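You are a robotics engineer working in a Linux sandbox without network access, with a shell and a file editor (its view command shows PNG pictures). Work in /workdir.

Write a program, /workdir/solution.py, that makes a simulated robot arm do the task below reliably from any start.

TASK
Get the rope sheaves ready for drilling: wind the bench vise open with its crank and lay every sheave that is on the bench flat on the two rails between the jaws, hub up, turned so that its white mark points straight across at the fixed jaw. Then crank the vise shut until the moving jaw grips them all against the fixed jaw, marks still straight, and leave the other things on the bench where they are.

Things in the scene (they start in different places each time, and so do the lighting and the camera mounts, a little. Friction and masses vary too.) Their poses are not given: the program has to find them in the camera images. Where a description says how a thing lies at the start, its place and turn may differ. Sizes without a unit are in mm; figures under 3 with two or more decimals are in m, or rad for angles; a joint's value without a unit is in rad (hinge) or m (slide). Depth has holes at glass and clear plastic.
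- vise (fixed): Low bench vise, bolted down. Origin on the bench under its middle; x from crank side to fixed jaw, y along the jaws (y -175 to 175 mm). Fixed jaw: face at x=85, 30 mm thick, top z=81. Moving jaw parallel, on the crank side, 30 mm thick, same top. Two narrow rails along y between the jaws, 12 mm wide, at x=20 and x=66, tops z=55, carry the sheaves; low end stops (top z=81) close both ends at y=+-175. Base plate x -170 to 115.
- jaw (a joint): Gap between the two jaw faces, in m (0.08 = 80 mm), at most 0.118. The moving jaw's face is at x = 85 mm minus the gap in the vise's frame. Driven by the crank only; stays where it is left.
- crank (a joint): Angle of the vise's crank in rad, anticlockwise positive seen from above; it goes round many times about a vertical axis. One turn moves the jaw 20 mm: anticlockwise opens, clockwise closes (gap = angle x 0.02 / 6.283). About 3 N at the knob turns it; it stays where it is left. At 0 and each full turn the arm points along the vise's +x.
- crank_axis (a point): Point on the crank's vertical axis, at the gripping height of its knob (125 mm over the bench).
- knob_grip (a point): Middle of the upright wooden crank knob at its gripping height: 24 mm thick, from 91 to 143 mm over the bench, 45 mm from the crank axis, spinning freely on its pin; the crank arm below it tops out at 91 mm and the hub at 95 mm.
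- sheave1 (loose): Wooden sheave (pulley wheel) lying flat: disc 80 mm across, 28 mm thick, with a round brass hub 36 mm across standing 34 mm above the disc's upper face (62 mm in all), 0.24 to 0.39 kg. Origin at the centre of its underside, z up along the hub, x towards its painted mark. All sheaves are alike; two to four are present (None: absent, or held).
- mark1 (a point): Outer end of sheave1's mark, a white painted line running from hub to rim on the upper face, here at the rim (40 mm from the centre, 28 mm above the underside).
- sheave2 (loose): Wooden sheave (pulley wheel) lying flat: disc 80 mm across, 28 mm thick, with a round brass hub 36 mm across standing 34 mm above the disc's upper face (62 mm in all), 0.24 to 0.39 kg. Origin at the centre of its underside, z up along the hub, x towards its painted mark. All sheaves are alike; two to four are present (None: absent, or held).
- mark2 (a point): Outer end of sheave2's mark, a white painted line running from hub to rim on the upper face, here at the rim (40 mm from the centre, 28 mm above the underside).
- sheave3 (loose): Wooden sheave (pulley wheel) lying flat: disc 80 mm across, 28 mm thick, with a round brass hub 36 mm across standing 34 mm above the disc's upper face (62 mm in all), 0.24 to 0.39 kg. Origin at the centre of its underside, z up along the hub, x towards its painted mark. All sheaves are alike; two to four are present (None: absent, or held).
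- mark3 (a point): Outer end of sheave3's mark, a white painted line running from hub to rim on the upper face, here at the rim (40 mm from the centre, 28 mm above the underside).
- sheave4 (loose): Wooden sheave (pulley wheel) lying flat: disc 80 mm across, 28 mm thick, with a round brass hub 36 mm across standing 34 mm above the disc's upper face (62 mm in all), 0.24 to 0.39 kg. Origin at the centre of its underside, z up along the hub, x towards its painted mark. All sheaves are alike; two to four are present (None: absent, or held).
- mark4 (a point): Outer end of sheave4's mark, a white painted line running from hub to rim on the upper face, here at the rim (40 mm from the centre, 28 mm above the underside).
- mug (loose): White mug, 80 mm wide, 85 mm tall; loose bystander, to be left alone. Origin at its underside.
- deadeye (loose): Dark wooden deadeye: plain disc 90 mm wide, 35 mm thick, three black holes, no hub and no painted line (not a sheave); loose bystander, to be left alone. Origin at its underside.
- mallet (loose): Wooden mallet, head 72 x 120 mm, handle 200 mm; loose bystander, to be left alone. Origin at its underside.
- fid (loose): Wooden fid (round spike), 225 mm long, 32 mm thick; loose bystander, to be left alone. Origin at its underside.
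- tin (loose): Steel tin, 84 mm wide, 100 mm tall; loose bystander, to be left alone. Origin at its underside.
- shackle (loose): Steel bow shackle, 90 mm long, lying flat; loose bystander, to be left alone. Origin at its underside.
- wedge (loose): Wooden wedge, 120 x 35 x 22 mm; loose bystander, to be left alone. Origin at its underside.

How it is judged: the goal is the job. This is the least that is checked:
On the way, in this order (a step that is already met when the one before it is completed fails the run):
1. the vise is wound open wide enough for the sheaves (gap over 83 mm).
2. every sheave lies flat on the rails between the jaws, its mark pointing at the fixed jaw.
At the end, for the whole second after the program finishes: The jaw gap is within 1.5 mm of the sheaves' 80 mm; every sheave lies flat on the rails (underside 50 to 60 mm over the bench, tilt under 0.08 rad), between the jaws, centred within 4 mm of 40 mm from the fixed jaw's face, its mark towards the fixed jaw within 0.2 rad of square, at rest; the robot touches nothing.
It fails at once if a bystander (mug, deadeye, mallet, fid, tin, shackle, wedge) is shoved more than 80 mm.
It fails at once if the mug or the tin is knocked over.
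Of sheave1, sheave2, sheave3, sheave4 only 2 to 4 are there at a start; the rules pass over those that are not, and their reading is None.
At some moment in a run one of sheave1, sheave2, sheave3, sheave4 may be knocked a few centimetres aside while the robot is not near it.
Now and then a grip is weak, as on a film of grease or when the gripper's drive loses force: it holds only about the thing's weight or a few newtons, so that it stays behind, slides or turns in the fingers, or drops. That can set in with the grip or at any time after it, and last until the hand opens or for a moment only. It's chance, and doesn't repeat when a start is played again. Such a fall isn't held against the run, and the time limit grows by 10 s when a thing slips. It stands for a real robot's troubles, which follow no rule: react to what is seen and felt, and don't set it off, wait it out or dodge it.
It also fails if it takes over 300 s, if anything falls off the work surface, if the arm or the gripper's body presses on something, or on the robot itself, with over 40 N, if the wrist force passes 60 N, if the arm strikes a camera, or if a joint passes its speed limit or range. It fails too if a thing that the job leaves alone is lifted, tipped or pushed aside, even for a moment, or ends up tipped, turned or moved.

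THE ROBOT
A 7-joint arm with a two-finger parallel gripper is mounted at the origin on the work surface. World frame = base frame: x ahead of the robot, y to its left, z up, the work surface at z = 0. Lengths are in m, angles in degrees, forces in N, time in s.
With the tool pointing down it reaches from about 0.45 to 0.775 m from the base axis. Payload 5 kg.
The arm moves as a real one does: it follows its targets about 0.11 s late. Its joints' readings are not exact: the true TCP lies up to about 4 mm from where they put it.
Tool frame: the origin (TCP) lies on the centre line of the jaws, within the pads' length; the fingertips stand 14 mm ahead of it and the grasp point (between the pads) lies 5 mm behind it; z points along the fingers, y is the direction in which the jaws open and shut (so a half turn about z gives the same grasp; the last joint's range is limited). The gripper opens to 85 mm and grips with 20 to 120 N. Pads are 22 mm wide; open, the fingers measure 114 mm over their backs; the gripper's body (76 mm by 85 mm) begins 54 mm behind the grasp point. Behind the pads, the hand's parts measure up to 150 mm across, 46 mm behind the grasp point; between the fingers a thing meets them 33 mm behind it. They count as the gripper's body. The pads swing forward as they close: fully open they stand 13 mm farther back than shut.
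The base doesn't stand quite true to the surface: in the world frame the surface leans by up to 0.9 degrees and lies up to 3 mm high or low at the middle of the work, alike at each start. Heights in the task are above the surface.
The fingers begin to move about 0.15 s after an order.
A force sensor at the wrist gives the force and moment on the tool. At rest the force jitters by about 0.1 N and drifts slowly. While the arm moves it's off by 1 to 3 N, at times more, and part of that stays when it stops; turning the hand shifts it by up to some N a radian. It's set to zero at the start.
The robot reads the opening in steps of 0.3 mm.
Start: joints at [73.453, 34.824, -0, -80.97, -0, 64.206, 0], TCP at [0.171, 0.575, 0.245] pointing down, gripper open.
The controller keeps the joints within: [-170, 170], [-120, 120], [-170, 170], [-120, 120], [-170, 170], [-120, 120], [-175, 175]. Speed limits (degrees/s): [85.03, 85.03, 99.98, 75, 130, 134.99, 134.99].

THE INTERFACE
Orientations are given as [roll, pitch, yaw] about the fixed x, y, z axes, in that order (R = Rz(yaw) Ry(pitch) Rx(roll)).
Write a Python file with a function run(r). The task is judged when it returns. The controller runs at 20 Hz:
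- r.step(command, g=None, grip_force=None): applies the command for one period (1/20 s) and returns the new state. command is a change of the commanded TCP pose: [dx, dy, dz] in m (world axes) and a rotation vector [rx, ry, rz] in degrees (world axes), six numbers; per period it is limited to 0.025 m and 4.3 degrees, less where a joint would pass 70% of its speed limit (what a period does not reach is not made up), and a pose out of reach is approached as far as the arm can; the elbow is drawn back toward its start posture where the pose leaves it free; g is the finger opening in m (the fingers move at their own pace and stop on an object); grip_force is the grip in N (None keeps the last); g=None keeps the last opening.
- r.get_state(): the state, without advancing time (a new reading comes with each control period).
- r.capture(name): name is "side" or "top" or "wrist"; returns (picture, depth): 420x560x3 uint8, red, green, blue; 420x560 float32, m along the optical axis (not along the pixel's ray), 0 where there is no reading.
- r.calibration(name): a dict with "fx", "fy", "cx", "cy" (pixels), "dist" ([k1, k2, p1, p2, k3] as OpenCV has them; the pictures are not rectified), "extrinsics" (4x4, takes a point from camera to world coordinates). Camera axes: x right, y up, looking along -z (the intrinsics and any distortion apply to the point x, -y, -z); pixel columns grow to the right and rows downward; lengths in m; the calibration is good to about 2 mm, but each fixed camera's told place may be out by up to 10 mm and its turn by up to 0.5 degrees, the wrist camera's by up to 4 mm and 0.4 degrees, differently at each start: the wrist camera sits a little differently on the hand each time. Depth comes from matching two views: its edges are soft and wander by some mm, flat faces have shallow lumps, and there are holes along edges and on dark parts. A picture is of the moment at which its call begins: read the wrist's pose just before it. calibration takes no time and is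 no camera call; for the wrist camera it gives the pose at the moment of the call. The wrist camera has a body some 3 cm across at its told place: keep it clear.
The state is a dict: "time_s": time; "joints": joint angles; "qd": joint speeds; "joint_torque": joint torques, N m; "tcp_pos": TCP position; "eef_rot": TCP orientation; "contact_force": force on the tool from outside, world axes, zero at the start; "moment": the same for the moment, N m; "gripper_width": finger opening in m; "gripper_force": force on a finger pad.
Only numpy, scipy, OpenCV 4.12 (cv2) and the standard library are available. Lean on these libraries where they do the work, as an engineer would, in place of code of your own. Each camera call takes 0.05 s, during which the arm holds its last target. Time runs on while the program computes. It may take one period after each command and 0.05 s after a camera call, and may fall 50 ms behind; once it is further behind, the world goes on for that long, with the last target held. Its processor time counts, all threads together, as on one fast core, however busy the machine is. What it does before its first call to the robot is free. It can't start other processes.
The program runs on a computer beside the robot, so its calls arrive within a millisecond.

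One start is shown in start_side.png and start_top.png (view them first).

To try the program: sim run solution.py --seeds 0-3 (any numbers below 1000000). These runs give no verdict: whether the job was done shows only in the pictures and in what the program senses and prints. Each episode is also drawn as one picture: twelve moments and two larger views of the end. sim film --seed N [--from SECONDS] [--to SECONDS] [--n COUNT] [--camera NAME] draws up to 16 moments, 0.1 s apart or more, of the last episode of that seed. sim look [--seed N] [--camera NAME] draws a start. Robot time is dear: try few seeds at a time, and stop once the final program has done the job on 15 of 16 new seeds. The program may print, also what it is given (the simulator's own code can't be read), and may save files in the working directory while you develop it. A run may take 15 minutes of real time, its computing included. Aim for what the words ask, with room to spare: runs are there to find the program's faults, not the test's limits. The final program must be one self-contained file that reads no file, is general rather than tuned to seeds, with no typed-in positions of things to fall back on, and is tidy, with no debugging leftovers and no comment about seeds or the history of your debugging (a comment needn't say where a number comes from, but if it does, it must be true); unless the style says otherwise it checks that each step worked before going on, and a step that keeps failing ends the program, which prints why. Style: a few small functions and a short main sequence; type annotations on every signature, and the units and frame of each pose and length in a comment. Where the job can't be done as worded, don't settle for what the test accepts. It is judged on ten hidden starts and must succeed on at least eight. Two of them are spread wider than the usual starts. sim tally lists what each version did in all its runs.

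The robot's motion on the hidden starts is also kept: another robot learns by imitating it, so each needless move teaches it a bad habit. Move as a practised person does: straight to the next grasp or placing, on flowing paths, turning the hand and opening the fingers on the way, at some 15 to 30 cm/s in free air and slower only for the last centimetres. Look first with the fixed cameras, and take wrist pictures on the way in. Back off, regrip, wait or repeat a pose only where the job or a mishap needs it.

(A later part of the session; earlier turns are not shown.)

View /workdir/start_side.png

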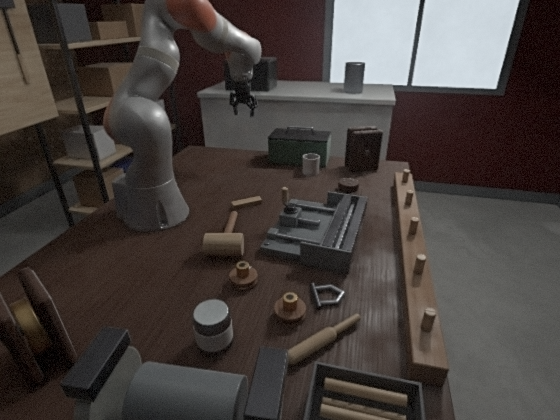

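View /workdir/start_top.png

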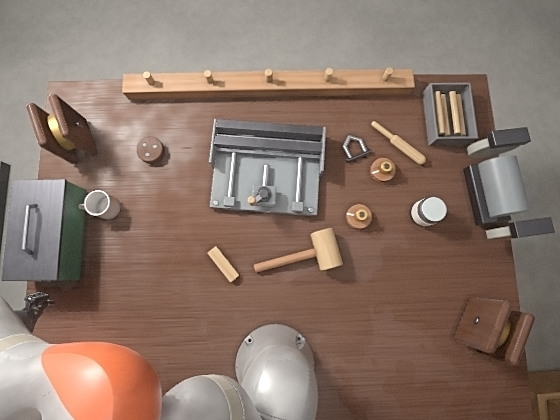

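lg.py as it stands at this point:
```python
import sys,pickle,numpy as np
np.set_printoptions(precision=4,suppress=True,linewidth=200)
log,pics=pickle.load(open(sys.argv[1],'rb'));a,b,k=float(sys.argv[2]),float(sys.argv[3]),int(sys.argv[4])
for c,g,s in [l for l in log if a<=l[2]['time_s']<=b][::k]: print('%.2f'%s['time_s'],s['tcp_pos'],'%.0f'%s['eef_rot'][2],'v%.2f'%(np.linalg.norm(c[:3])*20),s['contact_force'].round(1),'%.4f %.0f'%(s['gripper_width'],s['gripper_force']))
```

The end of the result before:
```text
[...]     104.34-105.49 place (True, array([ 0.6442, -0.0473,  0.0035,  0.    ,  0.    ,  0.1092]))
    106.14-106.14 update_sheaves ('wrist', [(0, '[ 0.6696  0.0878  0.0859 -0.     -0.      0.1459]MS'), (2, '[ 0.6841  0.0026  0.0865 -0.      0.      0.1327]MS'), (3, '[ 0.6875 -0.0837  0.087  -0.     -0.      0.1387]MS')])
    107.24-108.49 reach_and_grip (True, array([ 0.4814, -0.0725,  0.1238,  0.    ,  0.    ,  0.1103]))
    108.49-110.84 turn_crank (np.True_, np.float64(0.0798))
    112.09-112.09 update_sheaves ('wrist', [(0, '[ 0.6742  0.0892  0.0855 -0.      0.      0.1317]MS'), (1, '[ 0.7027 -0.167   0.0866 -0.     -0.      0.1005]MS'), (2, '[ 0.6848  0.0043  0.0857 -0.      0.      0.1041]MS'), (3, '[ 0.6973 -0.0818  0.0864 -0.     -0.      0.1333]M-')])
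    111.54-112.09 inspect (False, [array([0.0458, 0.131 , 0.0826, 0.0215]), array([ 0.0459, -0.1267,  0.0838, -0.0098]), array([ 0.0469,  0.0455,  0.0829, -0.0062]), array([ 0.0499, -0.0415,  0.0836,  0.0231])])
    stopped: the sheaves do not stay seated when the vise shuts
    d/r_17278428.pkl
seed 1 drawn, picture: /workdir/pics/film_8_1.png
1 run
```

```bash
cd /workdir; ls -la d/r_*; python3 - <<'E'
import pickle
u=pickle._Unpickler(open('d/r_17278428.pkl','rb'))
try: u.load()
except Exception as e: print(repr(e))
st=u.metastack+[u.stack]
log=st[0][0]; pics=[p for p in st[1] if isinstance(p,tuple) and len(p)==5]
print(len(log),len(pics)); pickle.dump((log,pics),open('d/r1.pkl','wb'))
E
rm d/r_17278428.pkl; python3 lg.py d/r1.pkl 3.5 11 2; echo; python3 lg.py d/r1.pkl 13.8 18.3 2; echo;python3 lg.py d/r1.pkl 42 48.6 1
```

View /workdir/pics/film_8_1.png

```text
-rw-r--r-- 1 agent agent 67108864 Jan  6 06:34 d/r_17278428.pkl
EOFError()
2184 39
3.54 [ 0.4814 -0.0355  0.1433] 6 v0.09 [-2.7 -0.2 -0.5] 0.0580 0
3.64 [ 0.4816 -0.036   0.1344] 6 v0.06 [-1.4 -0.2 -1.5] 0.0580 0
3.74 [ 0.4816 -0.0363  0.1282] 6 v0.00 [-1.5  0.  -1.2] 0.0580 0
3.84 [ 0.4816 -0.0364  0.1266] 6 v0.00 [-1.9  0.1 -0.3] 0.0580 0
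3.94 [ 0.4818 -0.0364  0.1265] 6 v0.00 [-1.9  0.1 -0.3] 0.0448 0
4.04 [ 0.4818 -0.0365  0.1265] 6 v0.00 [-1.1 -4.5  4.5] 0.0298 2
4.14 [ 0.4821 -0.0367  0.1267] 6 v0.00 [-1.8 -2.9  9.8] 0.0227 49
4.24 [ 0.482  -0.0368  0.1268] 6 v0.03 [0.1 1.1 8.6] 0.0227 49
4.34 [ 0.4811 -0.0386  0.1269] 6 v0.05 [-0.   3.3  5.9] 0.0227 49
4.44 [ 0.4791 -0.0428  0.127 ] 6 v0.08 [-3.6  4.9  5.2] 0.0227 49
4.54 [ 0.4771 -0.05    0.1271] 6 v0.11 [-9.1  6.4  7.7] 0.0227 49
4.64 [ 0.4761 -0.06    0.1273] 6 v0.13 [-17.3   4.8  11.1] 0.0227 49
4.74 [ 0.4781 -0.0725  0.1275] 6 v0.15 [-25.6  -1.7  13.2] 0.0227 49
4.84 [ 0.4844 -0.0855  0.1278] 6 v0.15 [-28.  -12.2  10. ] 0.0227 49
4.94 [ 0.4949 -0.0962  0.1282] 6 v0.15 [-22.7 -21.    0.5] 0.0227 49
5.04 [ 0.5084 -0.1028  0.1284] 6 v0.15 [-14.1 -23.8  -6.8] 0.0227 49
5.14 [ 0.5232 -0.1045  0.1284] 6 v0.15 [ -4.8 -22.7  -8.9] 0.0227 49
5.24 [ 0.5376 -0.1013  0.1283] 6 v0.15 [  1.2 -17.3  -8.6] 0.0227 49
5.34 [ 0.5502 -0.0934  0.1281] 6 v0.15 [  4.2 -14.5  -5.1] 0.0227 50
5.44 [ 0.5595 -0.0818  0.128 ] 6 v0.15 [ 7.3 -9.9 -2.3] 0.0227 50
5.54 [ 0.5643 -0.0679  0.1277] 6 v0.15 [ 8.6 -6.2 -0.5] 0.0227 50
5.64 [ 0.5643 -0.0531  0.1275] 6 v0.15 [ 8.  -2.7 -2.3] 0.0227 50
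5.74 [ 0.5595 -0.0392  0.1273] 6 v0.15 [ 5.9  0.1 -2.7] 0.0227 50
5.84 [ 0.5505 -0.0277  0.1272] 6 v0.15 [ 5.2  1.1 -2.5] 0.0227 50
5.94 [ 0.5382 -0.0197  0.127 ] 6 v0.15 [ 3.6  2.6 -3. ] 0.0227 50
6.04 [ 0.5241 -0.0161  0.1269] 6 v0.15 [ 2.9  4.1 -1.8] 0.0227 50
6.14 [ 0.5095 -0.0173  0.1269] 6 v0.15 [ 1.3  7.  -1. ] 0.0227 50
6.24 [ 0.4961 -0.0231  0.1269] 6 v0.15 [-2.1  8.7  1.2] 0.0227 50
6.34 [ 0.4853 -0.033   0.1269] 6 v0.15 [-5.6  8.   2. ] 0.0227 50
6.44 [ 0.4782 -0.0457  0.1271] 6 v0.15 [-7.2  6.9  4.2] 0.0227 50
6.54 [ 0.4756 -0.06    0.1272] 6 v0.15 [-10.    5.    5.7] 0.0227 51
6.64 [ 0.4778 -0.0744  0.1274] 6 v0.15 [-11.9   1.    5.9] 0.0227 51
6.74 [ 0.4845 -0.0873  0.1276] 6 v0.15 [-12.2  -3.1   4.9] 0.0227 51
6.84 [ 0.4951 -0.0974  0.1278] 6 v0.15 [-11.1  -5.   -0. ] 0.0227 50
6.94 [ 0.5084 -0.1037  0.1279] 6 v0.15 [-9.4 -8.2  0.4] 0.0227 50
7.04 [ 0.523  -0.1052  0.1279] 6 v0.15 [ -5.2 -10.   -1. ] 0.0227 50
7.14 [ 0.5372 -0.1019  0.1279] 6 v0.15 [-2.4 -9.7 -1.1] 0.0227 50
7.24 [ 0.5497 -0.0942  0.1279] 6 v0.15 [  1.2 -11.   -2.3] 0.0227 50
7.34 [ 0.559  -0.0828  0.1278] 6 v0.15 [ 4.  -9.3 -1.1] 0.0227 50
7.44 [ 0.5641 -0.0689  0.1277] 6 v0.15 [ 7.3 -5.9 -1.1] 0.0227 50
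7.54 [ 0.5643 -0.0542  0.1275] 6 v0.15 [ 7.7 -3.1 -2.9] 0.0227 50
7.64 [ 0.5598 -0.0402  0.1273] 6 v0.15 [ 7.5  0.1 -3.7] 0.0227 50
7.74 [ 0.551  -0.0285  0.1271] 6 v0.15 [ 6.8  2.4 -2.3] 0.0227 50
7.84 [ 0.5389 -0.0202  0.127 ] 6 v0.15 [ 4.8  6.3 -2.6] 0.0227 50
7.94 [ 0.5248 -0.0164  0.1269] 6 v0.15 [ 3.7  7.5 -1.5] 0.0227 50
8.04 [ 0.5102 -0.0173  0.1269] 6 v0.15 [-0.1  9.1 -1.8] 0.0227 50
8.14 [ 0.4967 -0.0229  0.1269] 6 v0.15 [-2.4  9.3  1.2] 0.0227 50
8.24 [ 0.4856 -0.0326  0.1269] 6 v0.15 [-5.9  9.   2.3] 0.0227 50
8.34 [ 0.4783 -0.0452  0.127 ] 6 v0.15 [-8.1  6.3  3.8] 0.0227 51
8.44 [ 0.4756 -0.0596  0.1272] 6 v0.15 [-9.7  4.6  4.5] 0.0227 51
8.54 [ 0.4776 -0.0739  0.1274] 6 v0.15 [-11.3   2.3   4.3] 0.0227 51
8.64 [ 0.4841 -0.0869  0.1275] 6 v0.15 [-12.2  -1.7   4.4] 0.0227 51
8.74 [ 0.4946 -0.0972  0.1277] 6 v0.15 [-10.9  -5.8   1.5] 0.0227 50
8.84 [ 0.5079 -0.1036  0.1279] 6 v0.15 [-8.5 -8.9  1. ] 0.0227 50
8.94 [ 0.5224 -0.1052  0.1279] 6 v0.15 [-6.5 -9.2 -1.2] 0.0227 50
9.04 [ 0.5367 -0.1022  0.1279] 6 v0.15 [ -2.4 -10.4  -1.3] 0.0227 50
9.14 [ 0.5493 -0.0946  0.1278] 6 v0.15 [ 0.6 -9.7 -0.9] 0.0227 50
9.24 [ 0.5587 -0.0833  0.1277] 6 v0.15 [ 4.8 -8.7 -0.5] 0.0227 50
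9.34 [ 0.564  -0.0696  0.1277] 6 v0.15 [ 6.6 -6.8 -2.2] 0.0227 50
9.44 [ 0.5644 -0.0548  0.1275] 6 v0.15 [ 8.  -2.9 -2.8] 0.0227 50
9.54 [ 0.5601 -0.0407  0.1273] 6 v0.15 [ 8.2  0.4 -3.5] 0.0227 50
9.64 [ 0.5515 -0.0289  0.1271] 6 v0.15 [ 6.7  2.6 -3.5] 0.0227 50
9.74 [ 0.5395 -0.0205  0.127 ] 6 v0.15 [ 6.   5.2 -2.4] 0.0224 50
9.84 [ 0.5255 -0.0164  0.1269] 6 v0.15 [ 3.6  7.3 -1.3] 0.0224 50
9.94 [ 0.5108 -0.0171  0.1268] 6 v0.15 [ 0.6  9.  -1.5] 0.0224 50
10.04 [ 0.4972 -0.0226  0.1268] 6 v0.15 [-1.8  9.7  1.4] 0.0224 51
10.14 [ 0.4861 -0.0322  0.1269] 6 v0.14 [-5.1  8.1  3.8] 0.0224 51
10.24 [ 0.4788 -0.0441  0.127 ] 6 v0.11 [-6.9  5.8  4.1] 0.0224 51
10.34 [ 0.4758 -0.0555  0.1272] 6 v0.08 [-4.9  3.   1.4] 0.0224 51
10.44 [ 0.4755 -0.0646  0.1273] 6 v0.05 [-4.7  2.5  0.9] 0.0224 50
10.54 [ 0.4764 -0.0706  0.1274] 6 v0.02 [-3.7  1.8 -0.6] 0.0224 50
10.64 [ 0.477  -0.0732  0.1274] 6 v0.00 [-2.7  1.9 -0.8] 0.0224 50
10.74 [ 0.4772 -0.0737  0.1274] 6 v0.00 [-1.8  0.  -0.1] 0.0284 0
10.84 [ 0.4773 -0.0738  0.1275] 6 v0.00 [-1.9 -0.1  0.1] 0.0433 0
10.94 [ 0.4773 -0.0738  0.1275] 6 v0.05 [-1.8  0.1 -0.6] 0.0574 0

13.84 [ 0.5102 -0.313   0.0577] 113 v0.04 [ 1.   1.  -1.5] 0.0580 0
13.94 [ 0.5101 -0.3131  0.0527] 113 v0.00 [ 0.5  1.2 -1.1] 0.0580 0
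14.04 [ 0.5101 -0.3132  0.0517] 113 v0.00 [0.7 1.  0.1] 0.0580 0
14.14 [ 0.5101 -0.3132  0.0517] 113 v0.00 [ 0.6  1.1 -0. ] 0.0448 0
14.24 [ 0.5103 -0.3133  0.052 ] 113 v0.00 [-0.2  2.6  7. ] 0.0350 39
14.34 [ 0.5103 -0.3133  0.052 ] 113 v0.05 [1.2 1.2 2.4] 0.0350 39
14.44 [ 0.5099 -0.313   0.0554] 113 v0.15 [ 0.4  1.4 -6.7] 0.0347 40
14.54 [ 0.5099 -0.3129  0.0679] 113 v0.24 [ 0.6  1.5 -6.2] 0.0347 40
14.64 [ 0.5101 -0.3128  0.0898] 113 v0.25 [ 0.8  1.3 -3.8] 0.0347 40
14.74 [ 0.5104 -0.3129  0.1148] 113 v0.18 [ 0.6  0.6 -1.5] 0.0347 40
14.84 [ 0.5108 -0.3124  0.1345] 113 v0.13 [ 0.2  0.5 -1.1] 0.0347 40
14.94 [ 0.5133 -0.3087  0.1474] 111 v0.12 [-0.6 -0.9 -2.2] 0.0347 40
15.04 [ 0.5187 -0.3009  0.1534] 106 v0.14 [ 0.2 -0.4 -2. ] 0.0347 40
15.14 [ 0.5263 -0.2901  0.1545] 100 v0.14 [ 0.4 -0.1 -3. ] 0.0347 40
15.24 [ 0.5343 -0.2786  0.1544] 93 v0.14 [ 0.4  0.1 -3.9] 0.0347 40
15.34 [ 0.5424 -0.2671  0.1543] 86 v0.14 [ 0.2 -0.5 -4.4] 0.0347 40
15.44 [ 0.5505 -0.2556  0.1541] 79 v0.14 [-0.1 -0.5 -2.8] 0.0347 40
15.54 [ 0.5586 -0.2441  0.154 ] 72 v0.14 [-0.7  0.  -3.4] 0.0347 40
15.64 [ 0.5668 -0.2326  0.1538] 66 v0.14 [-0.9 -0.4 -4.1] 0.0347 40
15.74 [ 0.575  -0.2211  0.1537] 59 v0.14 [-0.5  0.8 -4.6] 0.0347 40
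15.84 [ 0.5831 -0.2095  0.1535] 52 v0.14 [-0.8 -0.9 -3.8] 0.0347 40
15.94 [ 0.5914 -0.1979  0.1534] 45 v0.14 [ 0.3 -0.8 -3.4] 0.0347 40
16.04 [ 0.5995 -0.1863  0.1532] 38 v0.14 [-0.9 -0.7 -4.4] 0.0347 40
16.14 [ 0.6078 -0.1747  0.1531] 31 v0.14 [-2.3 -0.6 -3.8] 0.0347 40
16.24 [ 0.616  -0.163   0.1529] 24 v0.14 [-1.4  1.2 -4. ] 0.0347 40
16.34 [ 0.6243 -0.1513  0.1528] 17 v0.14 [-2.2 -0.1 -3.2] 0.0347 40
16.44 [ 0.6326 -0.1396  0.1527] 10 v0.14 [-2.   0.1 -3.2] 0.0347 40
16.54 [ 0.6408 -0.1279  0.1525] 3 v0.14 [-2.7 -0.6 -3.9] 0.0347 40
16.64 [ 0.6492 -0.1162  0.1523] -4 v0.14 [-1.7 -0.5 -3. ] 0.0347 40
16.74 [ 0.6575 -0.1043  0.1521] -11 v0.14 [-2.4  1.4 -3.1] 0.0347 40
16.84 [ 0.6659 -0.0925  0.152 ] -18 v0.12 [-1.4  0.8 -4.5] 0.0347 40
16.99 [ 0.6752 -0.079   0.1517] -26 v0.09 [-3.3  1.9 -2.3] 0.0347 40
17.09 [ 0.6802 -0.0761  0.1495] -29 v0.10 [-3.   2.  -2.5] 0.0347 40
17.19 [ 0.6863 -0.0771  0.1433] -31 v0.07 [-1.6  2.4 -4.6] 0.0347 40
17.29 [ 0.6893 -0.0815  0.1368] -30 v0.09 [-1.8 -0.6 -3. ] 0.0347 40
17.39 [ 0.69   -0.0829  0.1287] -30 v0.09 [-2.6 -0.2 -4.2] 0.0347 40
17.49 [ 0.6901 -0.0832  0.1198] -30 v0.09 [-2.3  0.4 -3.6] 0.0347 40
17.59 [ 0.6901 -0.0836  0.111 ] -30 v0.05 [-2.7  1.1 -4.5] 0.0347 40
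17.69 [ 0.69   -0.0837  0.1052] -30 v0.00 [-2.5  1.1 -4.9] 0.0347 40
17.79 [ 0.6903 -0.0837  0.1046] -30 v0.00 [-5.2  2.   9.1] 0.0347 41
17.89 [ 0.6903 -0.0837  0.1042] -30 v0.00 [-2.6  0.9  0.2] 0.0482 0
17.99 [ 0.6902 -0.0837  0.1052] -30 v0.10 [-2.6  0.8 -1.7] 0.0580 0
18.09 [ 0.6901 -0.0836  0.113 ] -30 v0.20 [-1.8  0.3 -2.1] 0.0580 0
18.19 [ 0.6902 -0.0835  0.1299] -30 v0.19 [-1.9  1.1  0.4] 0.0580 0

42.04 [ 0.4805 -0.0726  0.1214] 6 v0.00 [-1.9 -0.   0.2] 0.0373 0
42.09 [ 0.4804 -0.0726  0.1214] 6 v0.00 [-1.9 -0.   0.2] 0.0298 0
42.14 [ 0.4804 -0.0726  0.1214] 6 v0.00 [-5. -3.  9.] 0.0227 51
42.19 [ 0.4804 -0.0727  0.1215] 6 v0.00 [-3.5 -1.1  6.2] 0.0227 49
42.24 [ 0.4804 -0.0727  0.1215] 6 v0.01 [-3.5 -1.6  6. ] 0.0227 49
42.29 [ 0.4804 -0.0725  0.1215] 6 v0.03 [-3.1 -4.2  5.9] 0.0227 49
42.34 [ 0.4802 -0.0718  0.1215] 6 v0.04 [-2.9 -4.1  4.9] 0.0227 49
42.39 [ 0.48   -0.0704  0.1216] 6 v0.05 [-3.7 -4.4  3.4] 0.0227 49
42.44 [ 0.4796 -0.0685  0.1216] 6 v0.07 [-4.5 -4.6  2.5] 0.0227 49
42.49 [ 0.4792 -0.0657  0.1216] 6 v0.08 [-5.2 -5.3  1.8] 0.0227 49
42.54 [ 0.479  -0.0623  0.1216] 6 v0.09 [-7.  -3.7  2.4] 0.0227 49
42.59 [ 0.4791 -0.0582  0.1215] 6 v0.11 [-9.2 -3.6  2.8] 0.0227 49
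42.64 [ 0.4797 -0.0536  0.1215] 6 v0.12 [-11.6  -3.4   3.3] 0.0227 49
42.69 [ 0.4809 -0.0483  0.1214] 6 v0.13 [-13.9  -1.7   4.4] 0.0227 49
42.74 [ 0.4831 -0.0427  0.1214] 6 v0.15 [-16.5   1.7   5.4] 0.0227 49
42.79 [ 0.4863 -0.0368  0.1213] 6 v0.15 [-17.9   4.2   4.4] 0.0227 49
42.84 [ 0.4907 -0.0311  0.1213] 6 v0.15 [-17.7   7.8   3.7] 0.0227 49
42.89 [ 0.496  -0.026   0.1212] 6 v0.15 [-17.1  11.7   1.5] 0.0227 49
42.94 [ 0.5021 -0.0219  0.1213] 6 v0.15 [-15.3  13.7  -1.2] 0.0227 49
42.99 [ 0.5089 -0.0188  0.1213] 6 v0.15 [-12.4  14.7  -3.3] 0.0227 49
43.04 [ 0.5161 -0.0168  0.1213] 6 v0.15 [-9.  15.5 -4.1] 0.0227 49
43.09 [ 0.5235 -0.0162  0.1213] 6 v0.15 [-6.9 16.  -5.1] 0.0227 49
43.14 [ 0.5309 -0.0168  0.1213] 6 v0.15 [-4.7 15.2 -5.1] 0.0227 49
43.19 [ 0.5382 -0.0185  0.1213] 6 v0.14 [-2.4 14.1 -4.5] 0.0227 49
43.24 [ 0.5449 -0.0213  0.1213] 6 v0.12 [-0.5 12.2 -4. ] 0.0227 49
43.29 [ 0.5507 -0.0249  0.1213] 6 v0.10 [ 0.9 10.5 -2.5] 0.0227 50
43.34 [ 0.5553 -0.0288  0.1213] 6 v0.09 [ 0.7  8.1 -0.7] 0.0227 50
43.39 [ 0.5588 -0.0326  0.1213] 6 v0.07 [0.5 5.9 1.3] 0.0227 50
43.44 [ 0.5615 -0.0362  0.1213] 6 v0.06 [0.2 5.4 1.6] 0.0227 50
43.49 [ 0.5634 -0.0394  0.1213] 6 v0.05 [-0.1  4.7  2.3] 0.0227 50
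43.54 [ 0.5649 -0.0423  0.1214] 6 v0.05 [-1.3  4.4  1.8] 0.0227 50
43.59 [ 0.5659 -0.0447  0.1214] 6 v0.04 [-1.2  3.6  2. ] 0.0227 50
43.64 [ 0.5667 -0.047   0.1214] 6 v0.03 [-0.8  3.3  1.6] 0.0227 50
43.69 [ 0.5673 -0.0489  0.1215] 6 v0.03 [-1.3  2.9  1. ] 0.0227 50
43.74 [ 0.5677 -0.0504  0.1215] 6 v0.02 [-1.7  3.2  0.8] 0.0227 50
43.79 [ 0.568  -0.0519  0.1215] 6 v0.02 [-1.3  3.1  0.5] 0.0227 50
43.84 [ 0.5682 -0.0531  0.1215] 6 v0.02 [-1.6  3.3  0.3] 0.0227 50
43.89 [ 0.5684 -0.0541  0.1215] 6 v0.01 [-1.7  2.6  0.5] 0.0227 50
43.94 [ 0.5685 -0.0549  0.1215] 6 v0.01 [-2.1  2.9  0.7] 0.0227 50
43.99 [ 0.5686 -0.0556  0.1216] 6 v0.01 [-2.4  3.   0.5] 0.0227 50
44.04 [ 0.5687 -0.0564  0.1215] 6 v0.01 [-2.5  3.3  0.5] 0.0227 50
44.09 [ 0.5688 -0.057   0.1215] 6 v0.01 [-2.6  3.9  0.4] 0.0227 50
44.14 [ 0.5688 -0.0576  0.1215] 6 v0.01 [-2.7  5.   0.4] 0.0227 50
44.19 [ 0.5689 -0.0582  0.1215] 6 v0.01 [-2.7  6.   0.5] 0.0227 50
44.24 [ 0.5689 -0.0588  0.1216] 6 v0.01 [-3.   7.4  0.4] 0.0227 50
44.29 [ 0.5689 -0.0594  0.1216] 6 v0.01 [-3.1  8.7  0.2] 0.0227 50
44.34 [ 0.5689 -0.0599  0.1216] 6 v0.01 [-2.7  9.8  0.3] 0.0227 50
44.39 [ 0.5689 -0.0605  0.1216] 6 v0.01 [-2.8 11.1  0.2] 0.0227 50
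44.44 [ 0.5689 -0.061   0.1216] 6 v0.01 [-2.5 12.3  0.4] 0.0227 50
44.49 [ 0.5689 -0.0617  0.1216] 6 v0.01 [-2.6 13.9  0.4] 0.0227 50
44.54 [ 0.5689 -0.0622  0.1216] 6 v0.01 [-2.4 15.1  0.6] 0.0227 50
44.59 [ 0.5688 -0.0628  0.1216] 6 v0.01 [-2.2 16.4  0.4] 0.0227 50
44.64 [ 0.5688 -0.0633  0.1216] 6 v0.00 [-1.9 17.8  0.1] 0.0227 50
44.69 [ 0.5688 -0.0637  0.1217] 6 v0.00 [-2.  18.3 -0.2] 0.0227 50
44.74 [ 0.5688 -0.0638  0.1217] 6 v0.00 [-1.8 18.7 -0.1] 0.0227 50
44.79 [ 0.5687 -0.0641  0.1216] 6 v0.00 [-2.9  6.8 -7.4] 0.0287 4
44.84 [ 0.5686 -0.0647  0.1215] 6 v0.00 [-1.8  0.8 -1.5] 0.0362 1
44.89 [ 0.5688 -0.0651  0.1217] 6 v0.00 [-1.7 -0.5  0.3] 0.0436 0
44.94 [ 0.5688 -0.0653  0.1217] 6 v0.00 [-1.9 -0.2  0.2] 0.0508 0
44.99 [ 0.5688 -0.0653  0.1218] 6 v0.05 [-2.  -0.3 -0.8] 0.0574 0
45.04 [ 0.5687 -0.0653  0.1227] 6 v0.10 [-1.6 -0.1 -2. ] 0.0580 0
45.09 [ 0.5687 -0.0653  0.1255] 6 v0.15 [-2.5  0.  -2.1] 0.0580 0
45.14 [ 0.5686 -0.0652  0.1306] 6 v0.20 [-2.   0.3 -1.7] 0.0580 0
45.19 [ 0.5687 -0.0651  0.1381] 6 v0.22 [-1.9  0.9 -1.8] 0.0580 0
45.24 [ 0.5688 -0.065   0.1475] 6 v0.19 [-2.7  0.1 -0.5] 0.0580 0
45.29 [ 0.5689 -0.065   0.1573] 6 v0.15 [-1.3  0.7  0.7] 0.0580 0
45.34 [ 0.5691 -0.065   0.1663] 6 v0.19 [-2.5 -0.5  0.3] 0.0580 0
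45.39 [ 0.5697 -0.0646  0.1751] 6 v0.23 [-3.2 -0.6 -0.4] 0.0580 0
45.44 [ 0.5713 -0.0635  0.1848] 6 v0.27 [-4.3 -1.1 -0.3] 0.0580 0
45.49 [ 0.5745 -0.0616  0.1958] 6 v0.24 [-3.1 -1.2  0.5] 0.0580 0
45.54 [ 0.5784 -0.0593  0.2072] 6 v0.20 [-1.4 -0.9  0.8] 0.0580 0
45.59 [ 0.5824 -0.0569  0.2178] 6 v0.17 [-0.9 -0.8  1.7] 0.0580 0
45.64 [ 0.5858 -0.0548  0.227 ] 6 v0.13 [-0.6 -0.4  1. ] 0.0580 0
45.69 [ 0.5886 -0.0531  0.2346] 6 v0.10 [-1.6 -0.1  1.1] 0.0580 0
45.74 [ 0.5908 -0.0517  0.2406] 6 v0.06 [-1.5 -0.5  1.5] 0.0580 0
45.79 [ 0.5925 -0.0507  0.2451] 6 v0.03 [-1.2  0.2  1.4] 0.0580 0
45.94 [ 0.5941 -0.0496  0.2497] 6 v0.02 [-1.6 -0.   0.8] 0.0580 0
45.99 [ 0.5939 -0.0496  0.2494] 6 v0.07 [-1.3 -0.3  1.5] 0.0580 0
46.04 [ 0.5932 -0.0497  0.2477] 6 v0.12 [-0.8 -0.1  2. ] 0.0580 0
46.09 [ 0.5916 -0.0499  0.2442] 6 v0.17 [-1.   0.9  2.2] 0.0580 0
46.14 [ 0.5892 -0.0504  0.2386] 6 v0.22 [-0.9  0.8  1.7] 0.0580 0
46.19 [ 0.5858 -0.0512  0.2308] 6 v0.23 [-1.   0.2  0.7] 0.0580 0
46.24 [ 0.5817 -0.0521  0.2213] 6 v0.20 [-1.6  0.5  0.4] 0.0580 0
46.34 [ 0.5746 -0.0538  0.2057] 6 v0.22 [-2.9 -0.  -0.2] 0.0580 0
46.39 [ 0.5732 -0.0542  0.1997] 6 v0.19 [-2.5  0.9  1.6] 0.0580 0
46.44 [ 0.5718 -0.0545  0.1913] 6 v0.16 [-3.1  0.9  0.1] 0.0580 0
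46.49 [ 0.5706 -0.0549  0.1828] 6 v0.12 [-2.9  0.4  0.5] 0.0580 0
46.54 [ 0.5697 -0.0551  0.1753] 6 v0.09 [-2.9 -0.1 -0.5] 0.0580 0
46.59 [ 0.5692 -0.0552  0.1694] 6 v0.09 [-2.9  0.1 -0.7] 0.0580 0
46.64 [ 0.569  -0.0553  0.1643] 6 v0.09 [-2.1 -0.6 -0.6] 0.0580 0
46.69 [ 0.569  -0.0554  0.1597] 6 v0.09 [-1.5 -0.1 -0.3] 0.0580 0
46.74 [ 0.5689 -0.0555  0.1551] 6 v0.09 [-1.8 -1.2  0.2] 0.0580 0
46.79 [ 0.5688 -0.0555  0.1505] 6 v0.09 [-1.5 -0.6  0. ] 0.0580 0
46.84 [ 0.5687 -0.0556  0.1461] 6 v0.09 [-1.6  0.1 -0.2] 0.0580 0
46.89 [ 0.5686 -0.0556  0.1416] 6 v0.09 [-2.3  0.2 -0.2] 0.0580 0
46.94 [ 0.5685 -0.0557  0.137 ] 6 v0.09 [-2.5  0.9  0.5] 0.0580 0
46.99 [ 0.5685 -0.0557  0.1325] 6 v0.08 [-2.1  0.   0.5] 0.0580 0
47.04 [ 0.5684 -0.0557  0.1282] 6 v0.05 [-2.2  0.4 -0.3] 0.0580 0
47.09 [ 0.5683 -0.0558  0.1246] 6 v0.01 [-1.5  0.1 -1.2] 0.0580 0
47.14 [ 0.5681 -0.0558  0.1224] 6 v0.00 [-1.9  0.3 -1.3] 0.0580 0
47.19 [ 0.5681 -0.0558  0.1215] 6 v0.00 [-2.  -0.  -0.4] 0.0580 0
47.24 [ 0.5682 -0.0558  0.1213] 6 v0.00 [-1.8 -0.1  0.1] 0.0580 0
47.29 [ 0.5682 -0.0558  0.1211] 6 v0.00 [-1.9 -0.1  0.1] 0.0522 0
47.34 [ 0.5682 -0.0558  0.1211] 6 v0.00 [-1.8 -0.1  0. ] 0.0448 0
47.39 [ 0.5682 -0.0558  0.1211] 6 v0.00 [-1.9 -0.1 -0.1] 0.0373 0
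47.44 [ 0.5682 -0.0558  0.1211] 6 v0.00 [-2.  -0.1  0.1] 0.0298 0
47.49 [ 0.5683 -0.0559  0.1212] 6 v0.00 [-0.3 -2.6  8.8] 0.0227 50
47.54 [ 0.5684 -0.056   0.1213] 6 v0.00 [-2.5 -1.4  5.8] 0.0227 50
47.59 [ 0.5684 -0.0559  0.1213] 6 v0.01 [-2.4 -1.9  5.5] 0.0227 50
47.64 [ 0.5684 -0.0558  0.1213] 6 v0.03 [-2.6 -3.6  5.3] 0.0227 50
47.69 [ 0.5683 -0.0551  0.1214] 6 v0.04 [-3.4 -3.8  4.6] 0.0227 50
47.74 [ 0.5682 -0.0537  0.1214] 6 v0.05 [-4.5 -3.7  4.1] 0.0227 50
47.79 [ 0.5679 -0.0517  0.1213] 6 v0.07 [-5.7 -4.2  3.3] 0.0227 50
47.84 [ 0.5674 -0.049   0.1213] 6 v0.08 [-7.5 -5.9  2.9] 0.0227 50
47.89 [ 0.5664 -0.0457  0.1212] 6 v0.09 [-10.   -6.9   2.3] 0.0227 50
47.94 [ 0.5652 -0.0419  0.1211] 6 v0.11 [-11.6  -9.6   1.4] 0.0227 50
47.99 [ 0.5631 -0.0377  0.1211] 6 v0.12 [-13.6 -12.2   1.8] 0.0227 50
48.04 [ 0.5603 -0.0332  0.121 ] 6 v0.14 [-15.  -16.1   1.3] 0.0227 50
48.09 [ 0.5566 -0.0284  0.1209] 6 v0.15 [-15.3 -21.4   0.5] 0.0227 50
48.14 [ 0.5518 -0.024   0.1209] 6 v0.15 [-15.8 -25.4  -1. ] 0.0227 50
48.19 [ 0.5461 -0.0201  0.1209] 6 v0.15 [-12.6 -29.8  -3.2] 0.0227 50
48.24 [ 0.5397 -0.0171  0.1209] 6 v0.15 [-10.3 -35.2  -4.6] 0.0227 51
48.29 [ 0.5331 -0.0151  0.1209] 6 v0.00 [ -8.6 -37.8  -7.1] 0.0227 51
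48.34 [ 0.5288 -0.0142  0.1209] 6 v0.00 [ -5.9 -42.5  -9.9] 0.0227 51
48.39 [ 0.5272 -0.0141  0.121 ] 6 v0.00 [ -3.4 -42.9 -11.5] 0.0227 51
48.44 [ 0.5269 -0.0129  0.121 ] 6 v0.00 [-2.8 -3.7 -3.5] 0.0287 2
48.49 [ 0.5268 -0.0114  0.1212] 6 v0.00 [-2.2  0.9  0.5] 0.0362 0
48.54 [ 0.5268 -0.011   0.1213] 6 v0.00 [-1.9  0.   0.3] 0.0436 0
48.59 [ 0.5268 -0.0109  0.1213] 6 v0.00 [-1.8 -0.1  0.3] 0.0508 0
```

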